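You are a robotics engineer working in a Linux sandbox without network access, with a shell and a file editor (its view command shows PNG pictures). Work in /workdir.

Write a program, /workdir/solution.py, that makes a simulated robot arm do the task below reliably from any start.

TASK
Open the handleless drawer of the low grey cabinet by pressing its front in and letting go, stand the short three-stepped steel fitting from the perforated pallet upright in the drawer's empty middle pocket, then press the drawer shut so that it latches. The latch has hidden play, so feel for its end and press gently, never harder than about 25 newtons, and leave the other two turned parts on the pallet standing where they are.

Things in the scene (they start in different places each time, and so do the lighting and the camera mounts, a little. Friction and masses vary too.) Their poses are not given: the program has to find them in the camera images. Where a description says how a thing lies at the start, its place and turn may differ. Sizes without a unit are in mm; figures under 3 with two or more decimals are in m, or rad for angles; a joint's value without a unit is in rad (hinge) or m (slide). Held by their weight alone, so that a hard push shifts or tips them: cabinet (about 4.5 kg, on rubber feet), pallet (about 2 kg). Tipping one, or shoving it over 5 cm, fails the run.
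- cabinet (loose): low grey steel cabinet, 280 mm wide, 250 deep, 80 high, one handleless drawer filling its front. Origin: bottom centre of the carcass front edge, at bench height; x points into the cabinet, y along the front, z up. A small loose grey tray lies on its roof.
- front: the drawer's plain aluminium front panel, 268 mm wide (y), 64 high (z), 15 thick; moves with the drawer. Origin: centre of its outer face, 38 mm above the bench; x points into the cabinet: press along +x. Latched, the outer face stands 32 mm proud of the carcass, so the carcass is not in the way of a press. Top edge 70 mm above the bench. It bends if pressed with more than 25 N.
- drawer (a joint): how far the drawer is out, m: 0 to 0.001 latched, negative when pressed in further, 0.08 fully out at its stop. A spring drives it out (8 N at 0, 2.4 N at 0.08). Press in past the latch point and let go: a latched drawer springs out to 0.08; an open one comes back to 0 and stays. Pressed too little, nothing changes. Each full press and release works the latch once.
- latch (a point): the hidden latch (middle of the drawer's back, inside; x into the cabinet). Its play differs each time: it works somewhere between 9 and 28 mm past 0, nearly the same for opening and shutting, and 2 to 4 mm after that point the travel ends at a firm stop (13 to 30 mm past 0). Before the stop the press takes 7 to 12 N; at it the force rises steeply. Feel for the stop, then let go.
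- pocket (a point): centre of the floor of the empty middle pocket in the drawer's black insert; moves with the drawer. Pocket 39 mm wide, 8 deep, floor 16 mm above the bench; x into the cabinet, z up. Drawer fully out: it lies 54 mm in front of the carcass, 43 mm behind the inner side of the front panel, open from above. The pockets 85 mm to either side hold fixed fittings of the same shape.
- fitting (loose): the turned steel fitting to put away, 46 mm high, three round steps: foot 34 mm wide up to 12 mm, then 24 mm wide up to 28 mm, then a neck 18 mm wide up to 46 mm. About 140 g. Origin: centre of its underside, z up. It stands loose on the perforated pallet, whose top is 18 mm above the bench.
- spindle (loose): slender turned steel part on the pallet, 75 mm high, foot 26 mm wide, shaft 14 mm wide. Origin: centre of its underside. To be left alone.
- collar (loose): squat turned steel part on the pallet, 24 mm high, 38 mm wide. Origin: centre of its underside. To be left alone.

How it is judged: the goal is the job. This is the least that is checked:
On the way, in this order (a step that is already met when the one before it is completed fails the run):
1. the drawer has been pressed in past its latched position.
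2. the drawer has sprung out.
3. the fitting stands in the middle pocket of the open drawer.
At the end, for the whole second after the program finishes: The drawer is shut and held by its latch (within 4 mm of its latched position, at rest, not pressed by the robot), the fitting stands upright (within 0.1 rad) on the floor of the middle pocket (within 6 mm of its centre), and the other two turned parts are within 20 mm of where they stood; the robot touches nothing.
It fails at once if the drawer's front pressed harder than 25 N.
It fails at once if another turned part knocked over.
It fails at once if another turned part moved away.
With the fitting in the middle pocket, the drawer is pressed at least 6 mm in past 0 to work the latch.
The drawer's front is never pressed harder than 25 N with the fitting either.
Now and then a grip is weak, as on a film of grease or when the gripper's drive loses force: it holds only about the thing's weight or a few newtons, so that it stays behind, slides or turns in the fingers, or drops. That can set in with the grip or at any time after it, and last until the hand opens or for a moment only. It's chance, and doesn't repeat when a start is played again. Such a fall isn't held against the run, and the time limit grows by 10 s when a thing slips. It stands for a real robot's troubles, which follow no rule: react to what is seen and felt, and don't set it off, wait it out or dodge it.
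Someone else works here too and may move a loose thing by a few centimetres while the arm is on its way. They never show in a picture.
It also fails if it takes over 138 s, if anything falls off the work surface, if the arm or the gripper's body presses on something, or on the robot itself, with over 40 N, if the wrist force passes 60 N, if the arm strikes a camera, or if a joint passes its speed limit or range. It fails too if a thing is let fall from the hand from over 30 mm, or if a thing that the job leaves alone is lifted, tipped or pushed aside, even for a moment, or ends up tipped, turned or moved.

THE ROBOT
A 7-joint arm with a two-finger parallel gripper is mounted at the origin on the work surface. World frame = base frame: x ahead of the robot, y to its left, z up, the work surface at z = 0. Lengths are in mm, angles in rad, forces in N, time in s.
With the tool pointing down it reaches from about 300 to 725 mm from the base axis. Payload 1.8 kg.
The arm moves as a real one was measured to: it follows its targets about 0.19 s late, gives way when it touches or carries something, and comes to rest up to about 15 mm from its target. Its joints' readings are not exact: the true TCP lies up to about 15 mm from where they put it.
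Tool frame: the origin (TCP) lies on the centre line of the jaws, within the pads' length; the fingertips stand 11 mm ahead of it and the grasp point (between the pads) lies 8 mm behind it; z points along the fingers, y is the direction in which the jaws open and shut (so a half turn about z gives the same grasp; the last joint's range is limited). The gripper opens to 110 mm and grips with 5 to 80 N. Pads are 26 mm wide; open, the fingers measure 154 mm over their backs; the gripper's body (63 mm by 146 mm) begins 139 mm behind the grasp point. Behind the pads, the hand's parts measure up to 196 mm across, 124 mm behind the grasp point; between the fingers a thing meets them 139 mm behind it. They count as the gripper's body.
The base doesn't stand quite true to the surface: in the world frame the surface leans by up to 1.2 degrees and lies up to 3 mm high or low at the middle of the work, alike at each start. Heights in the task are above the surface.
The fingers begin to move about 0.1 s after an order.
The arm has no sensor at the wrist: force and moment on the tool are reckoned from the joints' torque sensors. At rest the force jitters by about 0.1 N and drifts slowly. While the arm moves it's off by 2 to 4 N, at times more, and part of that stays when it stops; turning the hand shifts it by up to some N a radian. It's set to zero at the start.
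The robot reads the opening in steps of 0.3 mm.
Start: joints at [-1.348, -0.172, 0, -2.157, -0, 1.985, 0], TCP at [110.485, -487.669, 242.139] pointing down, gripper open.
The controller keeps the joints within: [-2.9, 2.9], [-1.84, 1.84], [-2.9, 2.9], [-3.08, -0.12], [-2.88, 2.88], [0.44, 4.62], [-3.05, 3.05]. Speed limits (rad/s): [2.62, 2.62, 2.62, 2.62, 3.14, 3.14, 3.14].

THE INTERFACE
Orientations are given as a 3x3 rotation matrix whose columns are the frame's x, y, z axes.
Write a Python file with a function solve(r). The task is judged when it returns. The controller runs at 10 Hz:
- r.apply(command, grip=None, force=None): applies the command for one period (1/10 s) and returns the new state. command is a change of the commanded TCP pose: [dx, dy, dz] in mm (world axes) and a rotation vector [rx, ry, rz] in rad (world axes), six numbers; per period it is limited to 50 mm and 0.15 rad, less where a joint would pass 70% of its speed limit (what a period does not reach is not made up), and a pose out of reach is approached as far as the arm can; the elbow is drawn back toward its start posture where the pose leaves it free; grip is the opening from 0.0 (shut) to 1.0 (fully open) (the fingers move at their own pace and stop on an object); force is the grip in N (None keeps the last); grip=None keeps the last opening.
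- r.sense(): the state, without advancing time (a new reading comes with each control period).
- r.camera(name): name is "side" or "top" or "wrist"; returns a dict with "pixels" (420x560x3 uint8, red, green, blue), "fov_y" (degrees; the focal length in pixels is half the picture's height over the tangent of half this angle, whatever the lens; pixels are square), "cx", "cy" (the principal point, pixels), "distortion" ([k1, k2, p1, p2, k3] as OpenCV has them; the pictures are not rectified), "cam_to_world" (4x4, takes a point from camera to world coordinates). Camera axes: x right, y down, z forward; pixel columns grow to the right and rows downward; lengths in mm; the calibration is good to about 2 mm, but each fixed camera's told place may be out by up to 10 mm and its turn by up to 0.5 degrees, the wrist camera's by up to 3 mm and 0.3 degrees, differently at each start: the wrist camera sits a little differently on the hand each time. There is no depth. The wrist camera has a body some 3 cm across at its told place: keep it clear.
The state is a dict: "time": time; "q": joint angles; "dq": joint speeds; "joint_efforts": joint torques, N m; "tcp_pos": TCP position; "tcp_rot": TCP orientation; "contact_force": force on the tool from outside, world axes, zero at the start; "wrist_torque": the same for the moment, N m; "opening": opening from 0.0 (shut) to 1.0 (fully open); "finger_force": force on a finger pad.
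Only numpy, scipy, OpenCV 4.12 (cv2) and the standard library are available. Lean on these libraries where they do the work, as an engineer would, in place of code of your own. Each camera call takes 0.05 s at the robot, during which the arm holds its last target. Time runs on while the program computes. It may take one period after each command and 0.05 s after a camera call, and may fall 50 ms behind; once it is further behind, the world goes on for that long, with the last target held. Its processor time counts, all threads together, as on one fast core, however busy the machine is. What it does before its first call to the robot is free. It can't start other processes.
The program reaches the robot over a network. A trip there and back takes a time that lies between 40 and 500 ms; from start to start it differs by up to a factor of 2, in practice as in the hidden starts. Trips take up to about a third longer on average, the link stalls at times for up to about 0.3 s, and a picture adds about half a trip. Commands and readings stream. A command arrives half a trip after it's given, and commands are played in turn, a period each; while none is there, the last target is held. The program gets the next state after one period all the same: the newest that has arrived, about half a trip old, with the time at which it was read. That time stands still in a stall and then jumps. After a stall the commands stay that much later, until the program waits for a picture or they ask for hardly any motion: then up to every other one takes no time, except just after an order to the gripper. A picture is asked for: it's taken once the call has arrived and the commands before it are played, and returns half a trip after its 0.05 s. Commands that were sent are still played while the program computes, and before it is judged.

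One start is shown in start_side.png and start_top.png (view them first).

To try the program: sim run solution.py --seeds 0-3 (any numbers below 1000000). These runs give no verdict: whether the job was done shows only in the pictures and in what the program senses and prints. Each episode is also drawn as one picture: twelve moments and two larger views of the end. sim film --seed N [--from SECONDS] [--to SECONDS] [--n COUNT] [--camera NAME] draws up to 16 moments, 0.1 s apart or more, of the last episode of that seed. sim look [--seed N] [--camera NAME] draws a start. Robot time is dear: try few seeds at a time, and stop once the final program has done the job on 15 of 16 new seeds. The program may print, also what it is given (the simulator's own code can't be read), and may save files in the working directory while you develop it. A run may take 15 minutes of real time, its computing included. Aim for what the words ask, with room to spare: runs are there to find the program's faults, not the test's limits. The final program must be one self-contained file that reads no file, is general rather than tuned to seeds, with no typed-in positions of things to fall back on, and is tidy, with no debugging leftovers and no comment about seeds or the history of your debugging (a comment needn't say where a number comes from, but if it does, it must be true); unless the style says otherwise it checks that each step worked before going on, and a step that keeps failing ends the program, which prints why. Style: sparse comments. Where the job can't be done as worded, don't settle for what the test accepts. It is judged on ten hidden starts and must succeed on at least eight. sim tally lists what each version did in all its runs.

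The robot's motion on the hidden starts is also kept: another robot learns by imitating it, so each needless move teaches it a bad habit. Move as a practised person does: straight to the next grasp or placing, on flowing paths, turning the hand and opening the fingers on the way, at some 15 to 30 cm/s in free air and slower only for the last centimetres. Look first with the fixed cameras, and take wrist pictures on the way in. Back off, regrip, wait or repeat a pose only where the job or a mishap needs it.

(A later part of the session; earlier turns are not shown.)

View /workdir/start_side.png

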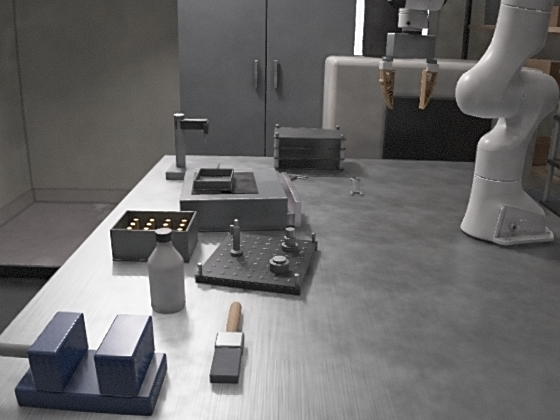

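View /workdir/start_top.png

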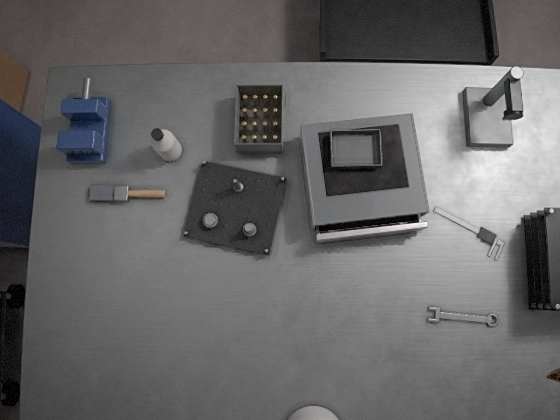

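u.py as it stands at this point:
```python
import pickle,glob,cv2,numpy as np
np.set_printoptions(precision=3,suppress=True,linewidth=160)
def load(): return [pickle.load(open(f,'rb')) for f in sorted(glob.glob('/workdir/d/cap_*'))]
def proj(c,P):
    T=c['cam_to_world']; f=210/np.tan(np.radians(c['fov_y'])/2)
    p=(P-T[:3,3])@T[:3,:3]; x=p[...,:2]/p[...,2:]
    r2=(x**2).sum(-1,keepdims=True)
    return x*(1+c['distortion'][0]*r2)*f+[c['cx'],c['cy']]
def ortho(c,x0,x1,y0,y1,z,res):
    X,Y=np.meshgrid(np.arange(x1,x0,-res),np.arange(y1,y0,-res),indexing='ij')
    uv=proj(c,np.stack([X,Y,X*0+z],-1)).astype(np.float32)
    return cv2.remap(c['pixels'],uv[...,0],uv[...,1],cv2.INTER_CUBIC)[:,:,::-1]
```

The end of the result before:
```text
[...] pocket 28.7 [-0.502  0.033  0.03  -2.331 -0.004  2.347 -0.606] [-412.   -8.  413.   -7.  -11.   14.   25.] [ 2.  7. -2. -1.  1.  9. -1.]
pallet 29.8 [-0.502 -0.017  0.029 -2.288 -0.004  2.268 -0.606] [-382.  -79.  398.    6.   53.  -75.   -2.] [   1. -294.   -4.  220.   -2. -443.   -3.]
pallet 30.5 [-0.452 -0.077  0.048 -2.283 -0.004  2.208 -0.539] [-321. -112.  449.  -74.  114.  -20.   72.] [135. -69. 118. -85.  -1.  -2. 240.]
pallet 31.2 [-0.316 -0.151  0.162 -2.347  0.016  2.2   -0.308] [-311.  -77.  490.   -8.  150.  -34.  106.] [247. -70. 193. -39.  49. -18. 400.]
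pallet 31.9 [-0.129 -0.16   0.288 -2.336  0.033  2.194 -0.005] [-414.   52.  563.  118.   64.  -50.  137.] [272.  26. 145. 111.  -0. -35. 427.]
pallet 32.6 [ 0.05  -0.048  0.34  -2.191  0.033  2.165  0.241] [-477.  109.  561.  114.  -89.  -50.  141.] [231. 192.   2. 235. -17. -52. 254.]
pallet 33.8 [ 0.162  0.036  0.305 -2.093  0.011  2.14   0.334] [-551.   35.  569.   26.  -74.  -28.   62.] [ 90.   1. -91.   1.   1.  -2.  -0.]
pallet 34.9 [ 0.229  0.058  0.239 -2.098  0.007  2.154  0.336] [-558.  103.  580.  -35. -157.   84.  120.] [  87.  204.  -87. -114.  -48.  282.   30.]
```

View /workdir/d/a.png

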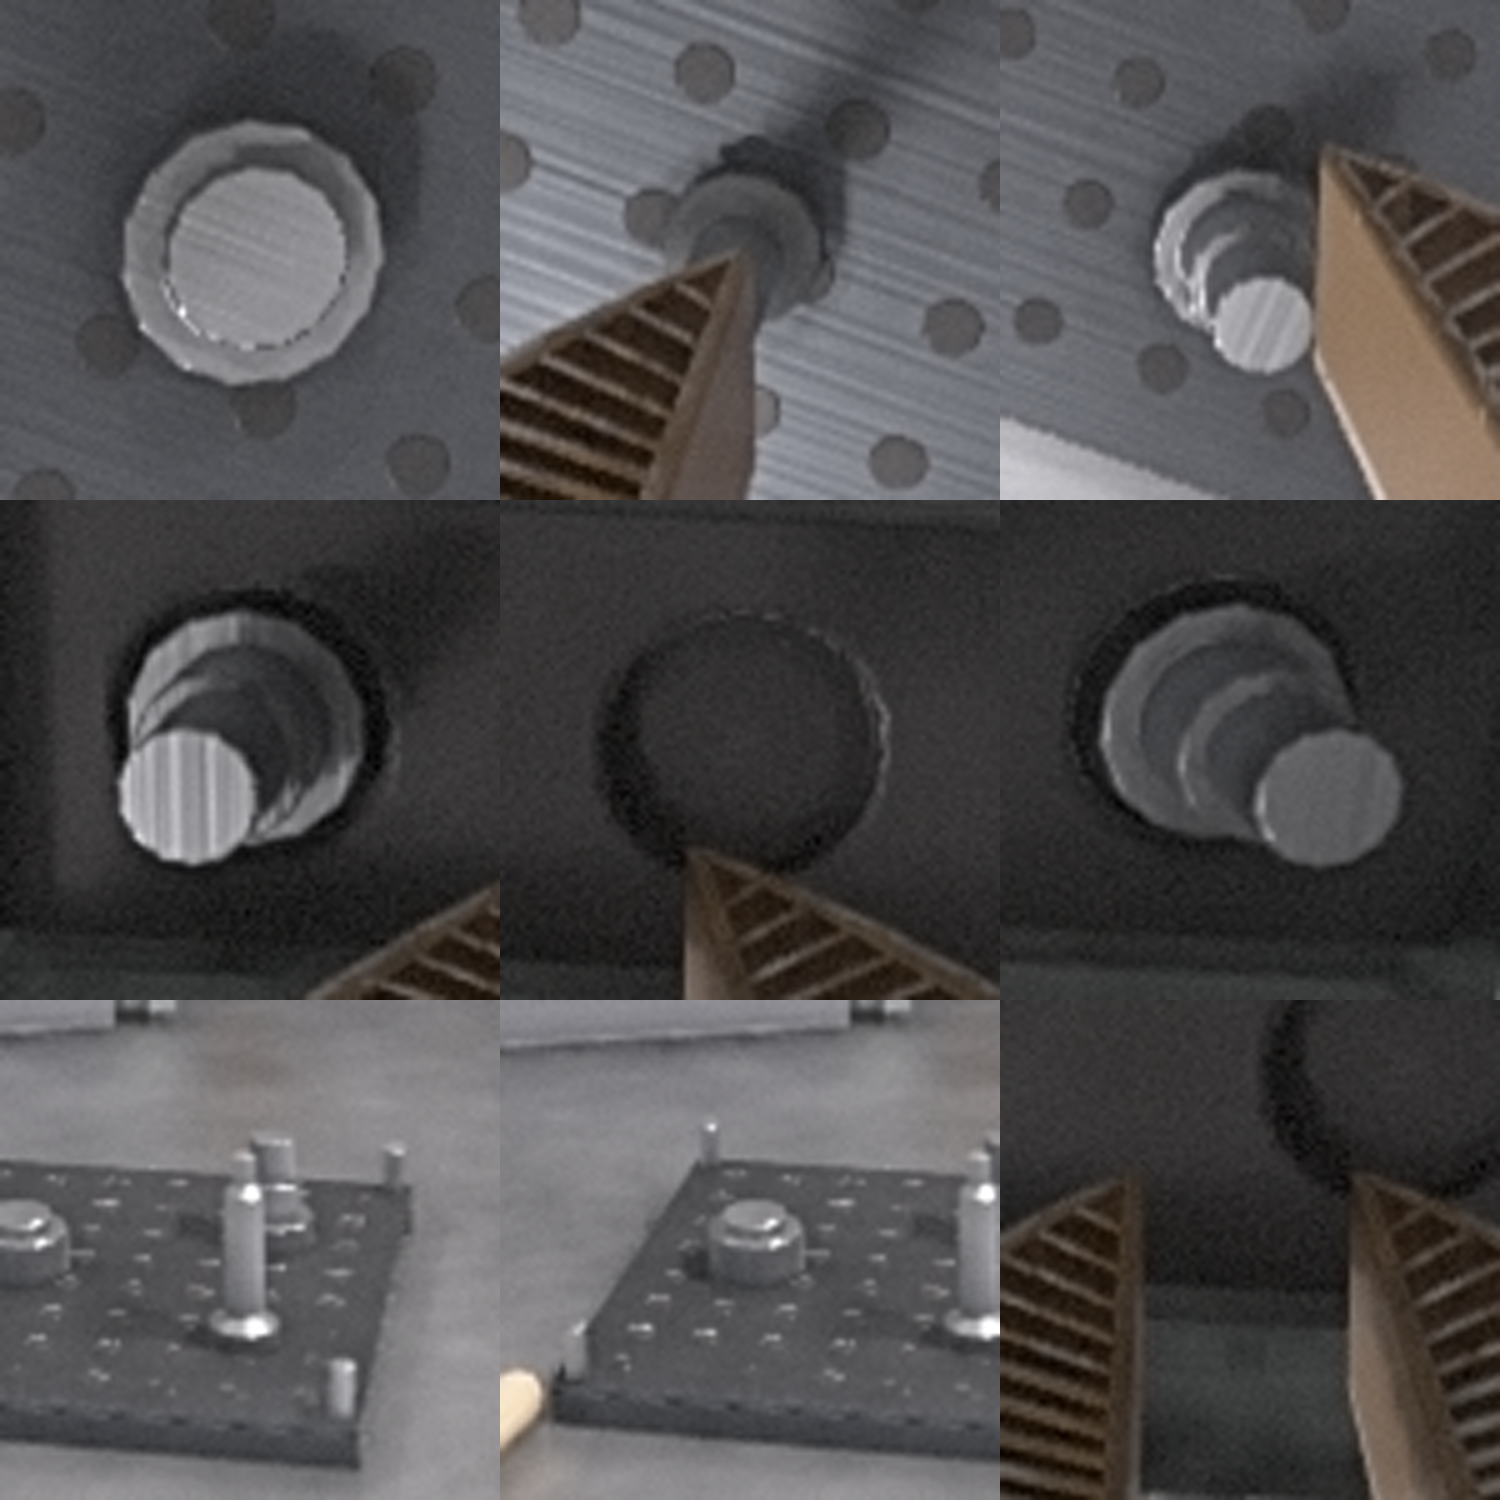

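```bash
cd /workdir; cat > vis.py <<'E'
"""Open a push-to-open drawer, stand the stepped fitting in its middle pocket and latch it again.

Lengths are in mm. A pose is a 4x4 matrix; a place is (x, y, z, yaw).
"""
from itertools import permutations

import cv2
import numpy as np
from scipy.optimize import least_squares
from scipy.spatial.transform import Rotation

X, Y, Z = np.eye(3)

# Turned parts as (radius, top height) of each step.
FITTING = ((17, 12), (12, 28), (9, 46))
COLLAR = ((19, 18), (13, 24))
SPINDLE = ((13, 5), (7, 62), (4, 75))
PALLET_TOP = 18
POCKET = np.array([-54.0, 0, 16])
POCKET_DEPTH = 8
PANEL_PROUD = 32
TRAVEL = 80


def pose(position, rotation=np.eye(3)):
    T = np.eye(4)
    T[:3, :3], T[:3, 3] = rotation, position
    return T


def turn(rotvec):
    return Rotation.from_rotvec(rotvec).as_matrix()


def placed(place):
    return pose(place[:3], turn(place[3] * Z))


def carry(T, points):
    return points @ T[:3, :3].T + T[:3, 3]


def yaw_of(T):
    return np.arctan2(T[1, 0], T[0, 0])


# An edge model has one row per point: position, tangent, a direction across the edge,
# and whether that side is known to be the darker one (1) or not (0).

def line(a, b, across, darker=1, n=20):
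    a, b = np.array(a, float), np.array(b, float)
    rest = np.r_[(b - a) / np.linalg.norm(b - a), across, darker]
    return np.c_[np.linspace(a, b, n), np.tile(rest, (n, 1))]


def outline(x0, x1, half, z, n=20):
    """A dark rectangle on a lighter ground."""
    return np.vstack([line((x0, -half, z), (x0, half, z), X, n=n), line((x1, -half, z), (x1, half, z), -X, n=n),
                      line((x0, -half, z), (x1, -half, z), Y, n=n), line((x0, half, z), (x1, half, z), -Y, n=n)])


def moved(model, T):
    R = T[:3, :3]
    return np.c_[carry(T, model[:, :3]), model[:, 3:6] @ R.T, model[:, 6:9] @ R.T, model[:, 9]]


def cabinet_edges(out):
    face = -PANEL_PROUD - out
    edges = [outline(65, 225, 100, 80, n=14), line((0, -115, 80), (0, 115, 80), -X),
             line((face + 15, -115, 70), (face + 15, 115, 70), X), line((face, -130, 70), (face, 130, 70), -X, 0)]
    for side in (-1, 1):
        edges += [line((5, 140 * side, 80), (70, 140 * side, 80), Y, 0, 8),
                  line((face + 2, 134 * side, 70), (face + 13, 134 * side, 70), Y, 0, 6)]
    return np.vstack(edges)


def turned_edges(steps, eye):
    """The rims and flanks of a turned part that can be seen from eye, in the part's frame."""
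    edges, base = [], 0
    bearing, reach = np.arctan2(eye[1], eye[0]), np.hypot(*eye[:2])
    for radius, top in steps:
        radius *= 0.99
        a = np.linspace(0, 2 * np.pi, 40, endpoint=False)
        out = np.c_[np.cos(a), np.sin(a), 0 * a]
        edges.append(np.c_[radius * out + top * Z, np.cross(Z, out), out, np.ones(len(a))])
        if reach > 0.3 * abs(eye[2]):
            for a in bearing + np.arccos(min(1, radius / reach)) * np.array([-1, 1]):
                out = np.array([np.cos(a), np.sin(a), 0])
                edges.append(line(radius * out + (base + 2) * Z, radius * out + (top - 2) * Z, out, 0, 5))
        base = top
    edges = np.vstack(edges)
    rays = eye - edges[:, :3]
    rays /= np.linalg.norm(rays, axis=1, keepdims=True)
    path = edges[:, None, :3] + rays[:, None] * np.arange(2, 80, 1.5)[:, None]
    distance, height = np.hypot(path[..., 0], path[..., 1]), path[..., 2]
    hidden = np.zeros(len(edges), bool)
    for radius, top in steps:
        hidden |= ((distance < 0.97 * radius) & (height > 0) & (height < top)).any(1)
    return edges[~hidden]


class View:
    """A calibrated picture that edge models are matched against."""

    def __init__(self, shot):
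        pixels = shot["pixels"]
        self.pose = np.array(shot["cam_to_world"])
        self.eye = self.pose[:3, 3]
        self.size = np.array(pixels.shape[1::-1])
        self.focal = self.size[1] / 2 / np.tan(np.radians(shot["fov_y"]) / 2)
        self.centre = np.array([shot["cx"], shot["cy"]])
        self.lens = np.array(shot["distortion"], float)
        self.grey = np.log(cv2.cvtColor(pixels, cv2.COLOR_RGB2GRAY).astype(np.float32) + 20)
        red, _, blue = cv2.split(cv2.GaussianBlur(pixels.astype(np.float32), (0, 0), 1))
        self.fingers = cv2.morphologyEx((red > 1.3 * blue + 4).astype(np.uint8), cv2.MORPH_CLOSE, np.ones((3, 3)))
        self.clear = 1 - cv2.dilate(self.fingers, np.ones((5, 5))).astype(np.float32)

    def project(self, points):
        p = (points - self.eye) @ self.pose[:3, :3]
        xy = p[..., :2] / p[..., 2:]
        r2 = xy[..., :1] ** 2 + xy[..., 1:] ** 2
        return xy * (1 + r2 * (self.lens[0] + r2 * self.lens[1])) * self.focal + self.centre

    def on_plane(self, pixel, z):
        K = np.array([[self.focal, 0, self.centre[0]], [0, self.focal, self.centre[1]], [0, 0, 1]])
        ray = self.pose[:3, :3] @ np.r_[cv2.undistortPoints(np.array([[pixel]], float), K, self.lens).ravel(), 1]
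        return self.eye + ray * (z - self.eye[2]) / ray[2]

    @staticmethod
    def sample(image, uv):
        return cv2.remap(image, uv.astype(np.float32), None, cv2.INTER_LINEAR)

    def slopes(self, blur):
        smooth = cv2.GaussianBlur(self.grey, (0, 0), blur)
        return cv2.merge([cv2.Sobel(smooth, -1, dx, 1 - dx, scale=blur / 3.2) * self.clear for dx in (1, 0)])

    def normals(self, edges):
        uv = self.project(edges[:, :3])
        along = self.project(edges[:, :3] + edges[:, 3:6]) - uv
        n = along[:, ::-1] * (1, -1) / (np.linalg.norm(along, axis=1, keepdims=True) + 1e-9)
        across = self.project(edges[:, :3] + edges[:, 6:9]) - uv
        return uv, n * np.sign((n * across).sum(1, keepdims=True))

    def strength(self, slopes, uv, n, darker):
        g = self.sample(slopes, uv)
        fall = -(g[..., 0] * n[:, 0] + g[..., 1] * n[:, 1])
        return np.maximum(fall, -fall * np.where(darker, 0.3, 1))

    def search(self, model, T, reach, step, yaws=(0,), blur=1.2):
        """The best match over level shifts and turns of T: (score, pose)."""
        slopes = self.slopes(blur)
        grid = np.arange(-(reach // step), reach // step + 1) * step
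        shifts = np.stack(np.meshgrid(grid, grid, [0]), -1).reshape(-1, 3)
        best = (-1, T)
        for yaw in yaws:
            turned = pose(T[:3, 3], turn(yaw * Z) @ T[:3, :3])
            edges = moved(model, turned)
            uv = self.project(edges[:, :3] + shifts[:, None])
            score = np.tanh(self.strength(slopes, uv, self.normals(edges)[1], edges[:, 9]) / 0.25).mean(1)
            if score.max() > best[0]:
                best = (score.max(), pose(shifts[score.argmax()]) @ turned)
        return best

    def refine(self, model, T, freedom, spans=(4, 2.5, 1.5)):
        """Fit a model's pose to the edges nearby: (share of visible points on an edge, pose).

        freedom gives the expected error of T along and about its own axes; 0 holds one fixed.
        """
        slopes = self.slopes(0.7)
        freedom = np.array(freedom, float)
        free = np.flatnonzero(freedom)

        def shifted(x):
            d = np.zeros(6)
            d[free] = x * freedom[free]
            return T @ pose(d[:3], turn(d[3:]))

        x = np.zeros(len(free))
        for span in spans:
            uv, n = self.normals(moved(model, shifted(x)))
            offsets = np.arange(-span - 0.5, span + 0.51, 0.25)
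            profile = self.strength(slopes, uv + offsets[:, None, None] * n, n, model[:, 9])
            peak = profile[1:-1] * ((profile[1:-1] >= profile[2:]) & (profile[1:-1] >= profile[:-2]))
            pick = (peak / (1 + (offsets[1:-1, None] / span) ** 2)).argmax(0)
            weight = np.tanh(peak[pick, np.arange(len(pick))] / 0.15)
            found = uv + offsets[pick + 1, None] * n

            def misfit(x):
                return ((self.project(carry(shifted(x), model[:, :3])) - found) * n).sum(1)

            x = least_squares(lambda x: np.r_[weight * misfit(x), x], x, loss="cauchy", f_scale=span / 3,
                              max_nfev=8).x
        seen = self.sample(self.clear, uv[None])[0] > 0.99
        return (weight * (abs(misfit(x)) < 1))[seen].sum() / max(seen.sum(), len(model) / 3), shifted(x)

    def part_edges(self, steps, T):
        return turned_edges(steps, carry(np.linalg.inv(T), self.eye))

    def find_shape(self, z, template, radius, yaws, ignore=None):
        """Match a light and dark template anywhere within the arm's reach on the plane z."""
        cell = 4.0
        gx, gy = np.meshgrid(np.arange(200, 900, cell), np.arange(-600, 600, cell), indexing="ij")
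        plan = self.sample(self.grey, self.project(np.stack([gx, gy, 0 * gx + z], -1)))
        allowed = (np.hypot(gx, gy) < 800) & (np.hypot(gx, gy) > 280)
        if ignore is not None:
            allowed &= np.hypot(gx - ignore[0], gy - ignore[1]) > 200
        u, v = np.meshgrid(*[np.arange(-radius, radius + 1, cell)] * 2, indexing="ij")
        best = (-1, None)
        for yaw in yaws:
            c, s = np.cos(yaw), np.sin(yaw)
            match = cv2.filter2D(plan, -1, template(c * u + s * v, c * v - s * u).astype(np.float32)) * allowed
            i = match.argmax()
            if match.flat[i] > best[0]:
                best = (match.flat[i], placed((gx.flat[i], gy.flat[i], 0, yaw)))
        return best


def patch(x, y, x0, x1, half):
    return ((x > x0) & (x < x1) & (abs(y) < half)).astype(float)


def contrast(light, dark):
    return light / light.sum() - dark / dark.sum()


def dark_border(x, y, x0, x1, half):
    inner, edge, outer = (patch(x, y, x0 - m, x1 + m, half + m) for m in (-15, 0, 15))
    return contrast(outer - edge, edge - inner)


def cabinet_template(x, y):
    """The mat on the roof and the gap behind the front, centred 100 mm into the cabinet."""
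    x = x + 100
    gap = contrast(patch(x, y, 0, 15, 120) + patch(x, y, -32, -20, 120), patch(x, y, -17, 0, 120))
    return dark_border(x, y, 65, 225, 100) + gap / 2


PALLET_EDGES = outline(-100, 100, 110, PALLET_TOP)


def survey(top):
    """Poses of the cabinet and the pallet, and the places of fitting, collar and spindle."""
    score, middle = top.find_shape(80, cabinet_template, 192, np.arange(-0.6, 0.61, 0.05))
    if score < 0.35:
        raise Failure("the cabinet is not to be seen")
    _, cabinet = top.refine(cabinet_edges(0), middle @ pose(-100 * X), (5, 5, 0, 0, 0, 0.05), (3, 1.5))
    score, pallet = top.find_shape(PALLET_TOP, lambda x, y: dark_border(x, y, -100, 100, 110), 176,
                                   np.arange(-1.6, 1.6, 0.1), ignore=carry(cabinet, 145 * X))
    if score < 0.12:
        raise Failure("the pallet is not to be seen")
    _, pallet = top.refine(PALLET_EDGES, pallet, (5, 5, 0, 0, 0, 0.05), (3, 1.5))
    return cabinet, pallet, survey_parts(top, pallet)


def survey_parts(top, pallet):
    """The three light spots on the pallet, told apart by their outlines."""
    gx, gy = np.meshgrid(np.arange(-88.0, 89, 2), np.arange(-98.0, 99, 2), indexing="ij")
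    points = carry(pallet, np.stack([gx, gy, 0 * gx + PALLET_TOP + 12], -1))
    light = cv2.GaussianBlur(top.sample(top.grey, top.project(points)), (0, 0), 4)
    matches = []
    for _ in range(3):
        spot = points.reshape(-1, 3)[light.argmax()] - 12 * Z
        light[np.linalg.norm(points - spot, axis=-1) < 40] = 0
        matches.append([top.search(top.part_edges(steps, pose(spot)), pose(spot), 8, 1, blur=0.6)
                        for steps in (FITTING, COLLAR, SPINDLE)])
    order = max(permutations(range(3)), key=lambda o: sum(matches[i][kind][0] for kind, i in enumerate(o)))
    return [matches[i][kind][1][:3, 3] for kind, i in enumerate(order)]


class Failure(Exception):
    pass
E
cat > t1.py <<'E'
from u import *
from vis import *
import time
def draw(im,v,model,T,k,col=(0,255,0)):
    for p in v.project(carry(T,model[:,:3])): cv2.circle(im,tuple(np.round((p+.5)*k-.5).astype(int).clip(-9999,9999).tolist()),1,col,-1)
def big(c,k): return cv2.resize(c['pixels'][:,:,::-1],None,fx=k,fy=k,interpolation=cv2.INTER_CUBIC)
if __name__=='__main__':
  ims=[]
  for d in load():
    t=time.process_time();v=View(d['top']);cab,pal,parts=survey(v);print(cab[:3,3],yaw_of(cab),pal[:3,3],yaw_of(pal),time.process_time()-t,[carry(np.linalg.inv(pal),p)[:2].round() for p in parts])
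    im=big(d['top'],2);draw(im,v,cabinet_edges(0),cab,2);draw(im,v,PALLET_EDGES,pal,2)
    for p,s,c in zip(parts,(FITTING,COLLAR,SPINDLE),'FCS'): cv2.putText(im,c,tuple((v.project(p)*2+[15,0]).astype(int).tolist()),0,.6,(0,0,255),2)
    ims.append(im[150:650,260:960])
    w=View(d['wrist']);o=[]
    for sl in (slice(150,280),slice(280,450)):
        r,c=np.nonzero(w.fingers[200:300,sl]); i=r<=r.min()+1; o.append((c[i].mean()+sl.start,r.min()+200))
    print('   ',np.array(o).ravel())
  cv2.imwrite('d/a.png',np.vstack([np.hstack(ims[i:i+3]) for i in range(0,12,3)]))
E
python t1.py
```

View /workdir/d/a.png

```text
[ 505.693 -222.502    0.   ] 0.10707549520679056 [492.709 253.378   0.   ] -0.22256552769916943 0.32362240500000006 [array([-48., -39.]), array([46.,  4.]), array([-51.,  51.])]
Traceback (most recent call last):
  File "/workdir/t1.py", line 16, in <module>
    r,c=np.nonzero(w.fingers[200:300,sl]); i=r<=r.min()+1; o.append((c[i].mean()+sl.start,r.min()+200))
                                                ~~~~~^^
ValueError: zero-size array to reduction operation minimum which has no identity
```

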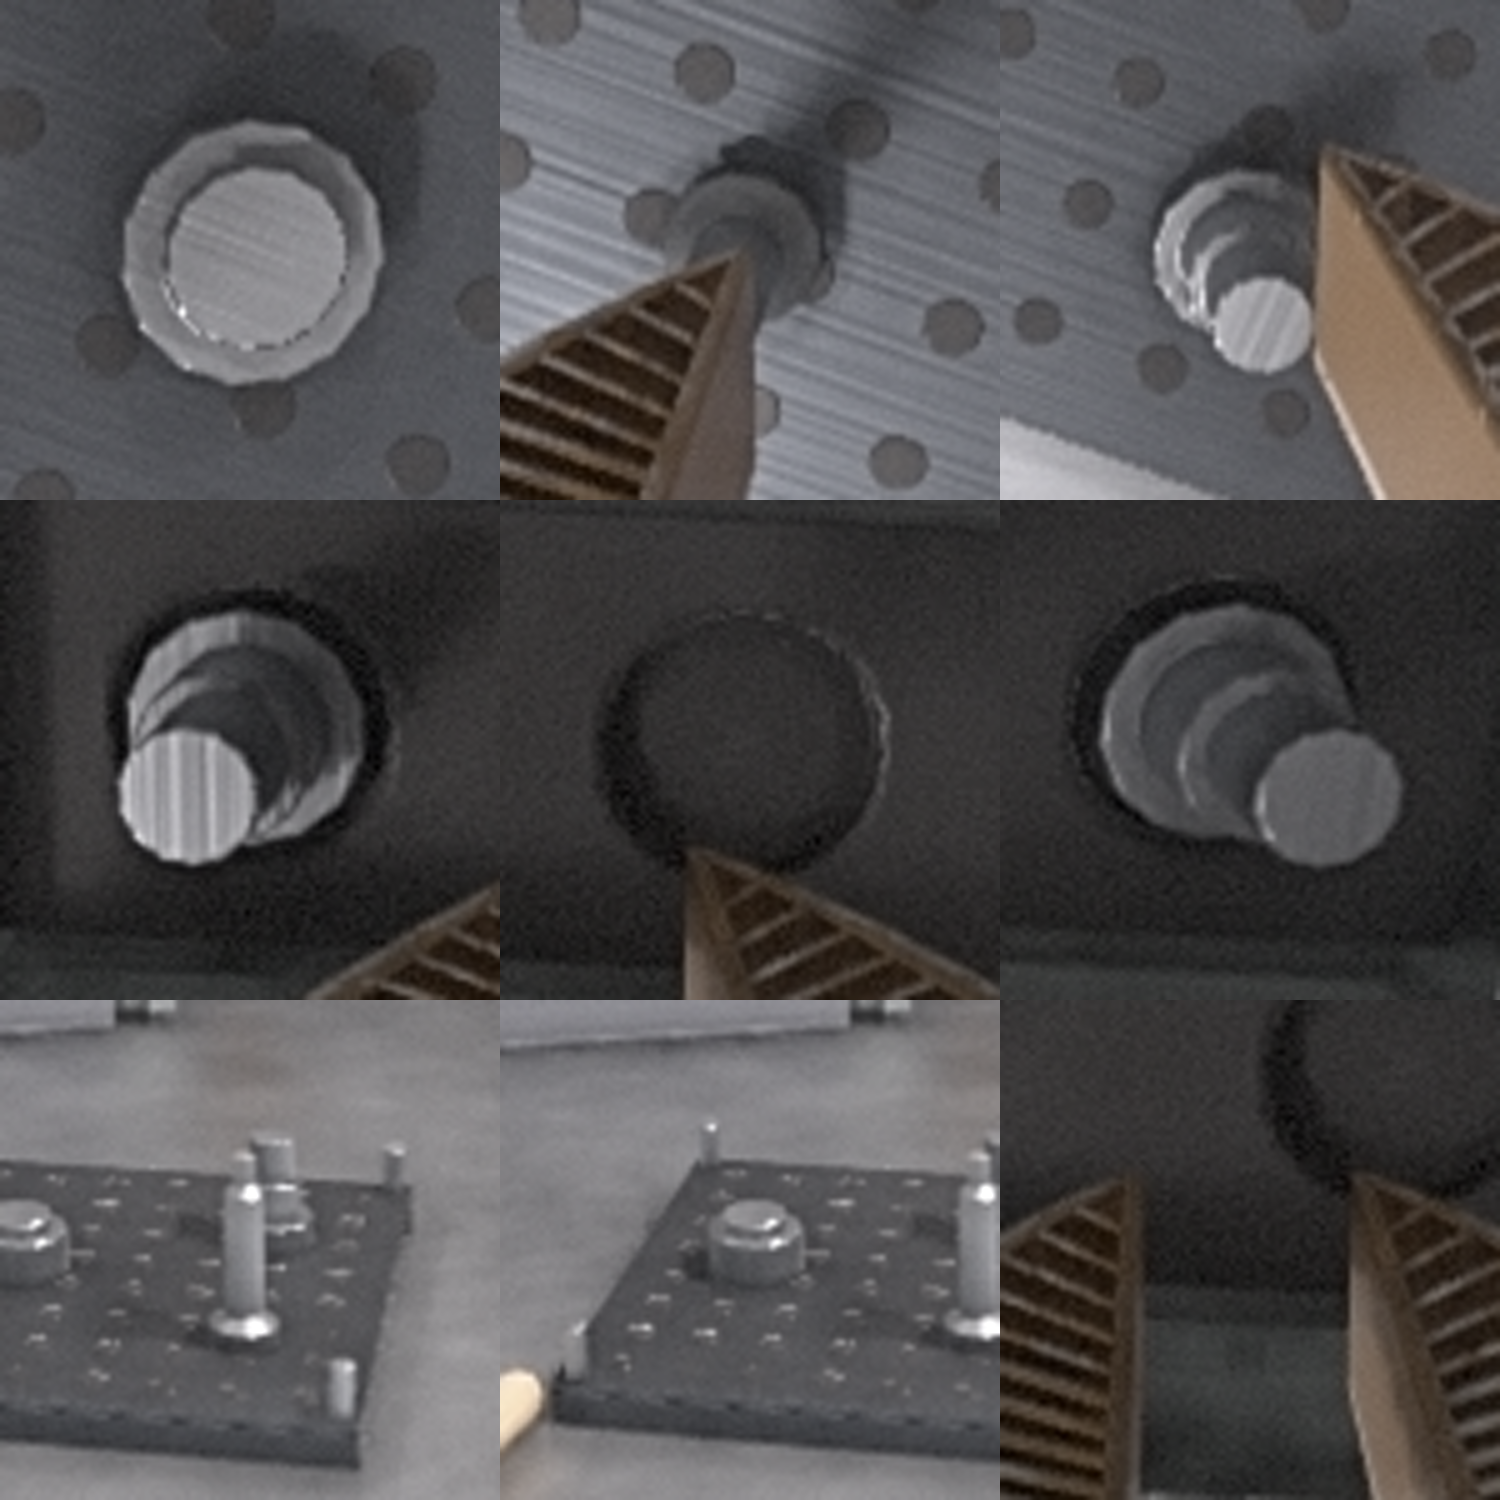

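```bash
cd /workdir; python -c "
from u import *
D=load()
for d in D: p=d['wrist']['pixels'];print(p[300,185],p[300,420],p[330,90],p[100,300],p[300,300])
ims=[d['wrist']['pixels'][:,:,::-1] for d in D]
cv2.imwrite('d/b.png',np.vstack([np.hstack(ims[i:i+3]) for i in range(0,12,3)]))"
```

View /workdir/d/b.png

```text
[94 84 79] [86 78 74] [29 19 10] [121 120 124] [176 175 180]
[73 63 57] [87 73 63] [56 46 38] [138 137 140] [109 107 110]
[97 90 87] [119  97  77] [33 23 14] [163 159 162] [120 118 119]
[122 102  88] [80 70 68] [34 27 21] [113 108 115] [126 121 128]
[77 66 61] [85 71 64] [58 47 36] [175 166 174] [105  99 104]
[90 79 76] [126 100  77] [65 52 40] [114 109 112] [126 120 125]
[102  85  76] [74 61 56] [18  8  0] [114 108 112] [148 139 145]
[82 75 70] [129 104  77] [65 53 39] [115 116 116] [132 132 132]
[77 69 65] [82 70 60] [62 50 38] [139 139 140] [103 104 104]
[90 83 81] [67 60 56] [48 38 27] [164 164 172] [89 89 94]
[96 87 83] [89 75 63] [48 37 26] [158 157 162] [184 182 188]
[93 83 76] [69 62 58] [26 19 13] [137 135 138] [119 118 120]
```

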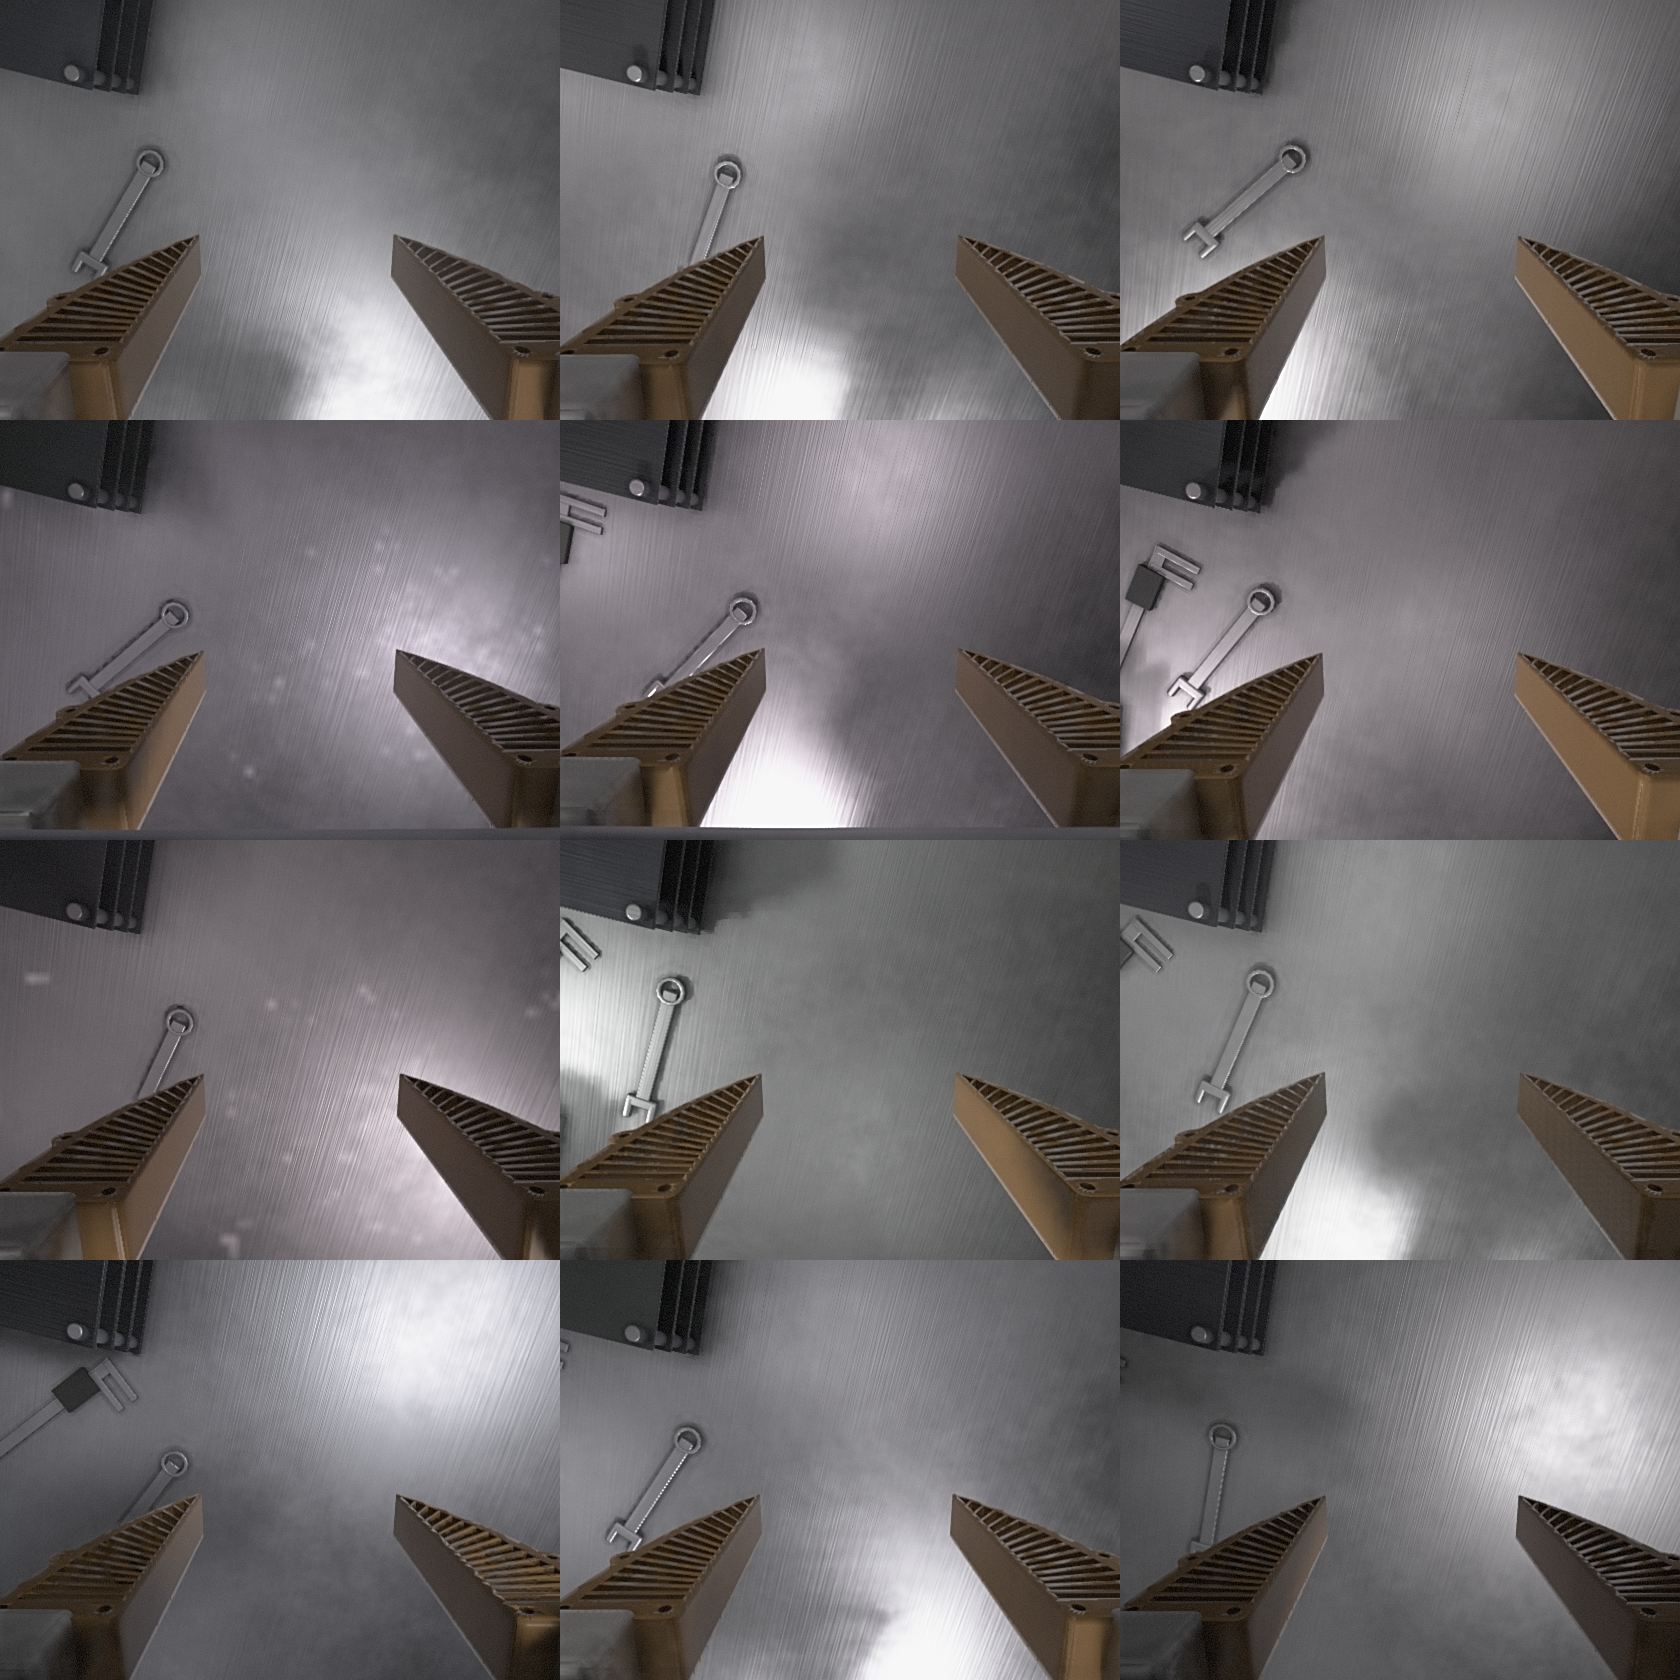

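```bash
cd /workdir; python - <<'E'
import re
s=open('vis.py').read()
a=s.index("        red, _, blue");b=s.index("    def project")
s=s[:a]+'''        self.clear = np.ones_like(self.grey)

    def hide(self, corners):
        hull = cv2.convexHull(self.project(corners).round().astype(np.int32))
        cv2.fillConvexPoly(self.clear, hull, 0)
        cv2.polylines(self.clear, [hull], True, 0, 7)

'''+s[b:]
s=s.replace('''class View:''','''def finger_corners(opening, side):
    """Hull of one finger in the tool frame."""
    sections = ((11, 12.5, 2), (-40, 13, 17), (-100, 14, 26))
    return np.array([(x, side * (opening / 2 + y), z) for z, half, thick in sections
                     for x in (-half, half) for y in (0, thick)])


class View:''')
open('vis.py','w').write(s)
s=open('t1.py').read()
a=s.index("    w=View");b=s.index("  cv2.imwrite")
s=s[:a]+'''    w=View(d['wrist']);H=pose(d['s']['tcp_pos'],d['s']['tcp_rot'])
    for sd in (-1,1): w.hide(carry(H,finger_corners(110,sd)))
    I2.append((d['wrist']['pixels'][:,:,::-1]*(.6+.4*w.clear[...,None])).astype(np.uint8))
  cv2.imwrite('d/b.png',np.vstack([np.hstack(I2[i:i+2]) for i in range(0,4,2)]))
'''+s[b:]
open('t1.py','w').write(s.replace("ims=[]","ims=[];I2=[]"))
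E
python t1.py
```

View /workdir/d/a.png

View /workdir/d/b.png

```text
[ 505.693 -222.502    0.   ] 0.10707549520679056 [492.763 253.38    0.   ] -0.22337728491407036 0.26950264999999995 [array([-48., -39.]), array([46.,  4.]), array([-52.,  51.])]
[ 558.213 -151.357    0.   ] 0.048940731800173415 [473.23  195.409   0.   ] -0.3733154075876349 0.2496177620000002 [array([42.,  3.]), array([-46.,  51.]), array([-43., -43.])]
[ 575.819 -130.115    0.   ] -0.21372123550153904 [417.058 187.345   0.   ] -0.5895452518863908 0.24505790400000005 [array([-49.,  48.]), array([44.,  5.]), array([-49., -41.])]
[ 593.996 -179.04     0.   ] -0.21996632525892287 [460.132 189.557   0.   ] -0.2722900771918033 0.30777796199999985 [array([49.,  1.]), array([-45.,  46.]), array([-41., -43.])]
[ 532.908 -176.027    0.   ] -0.13305878509185673 [512.853 135.851   0.   ] -0.5206388682228581 0.2771973430000001 [array([47.,  5.]), array([-49.,  46.]), array([-51., -39.])]
[ 458.087 -155.044    0.   ] 0.011484960126860382 [354.021 301.177   0.   ] -0.09275275238260398 0.2943426530000002 [array([-44.,  48.]), array([-43., -45.]), array([48., 10.])]
[564.815 -82.137   0.   ] -0.071272273579529 [510.605 290.1     0.   ] -0.20188808410321085 0.27169958400000027 [array([47.,  5.]), array([-42.,  42.]), array([-45., -46.])]
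[ 475.053 -169.731    0.   ] -0.14625294863854088 [779.997  92.028   0.   ] 0.002572309484797877 0.23901499899999967 [array([ 42., -34.]), array([ 80., -28.]), array([ 69., -80.])]
[ 589.58  -146.141    0.   ] 0.09197687062301456 [546.24 290.74   0.  ] 0.4558150343261062 0.23708863299999994 [array([-48., -41.]), array([52.,  5.]), array([-47.,  45.])]
[ 522.859 -186.457    0.   ] -0.13691530560125478 [409.373 185.332   0.   ] -0.06816609761966433 0.2620260990000003 [array([44., -4.]), array([-46.,  45.]), array([-49., -43.])]
[ 553.847 -100.174    0.   ] -0.19021184640583508 [459.556 279.503   0.   ] -0.005789323359777285 0.26820250199999984 [array([-52.,  47.]), array([-49., -38.]), array([-96.,  71.])]
[524.856 -93.093   0.   ] -0.23171011395203683 [448.172 404.686   0.   ] -0.41828141643375155 0.26356368700000044 [array([-41., -41.]), array([40.,  7.]), array([-46.,  48.])]
```

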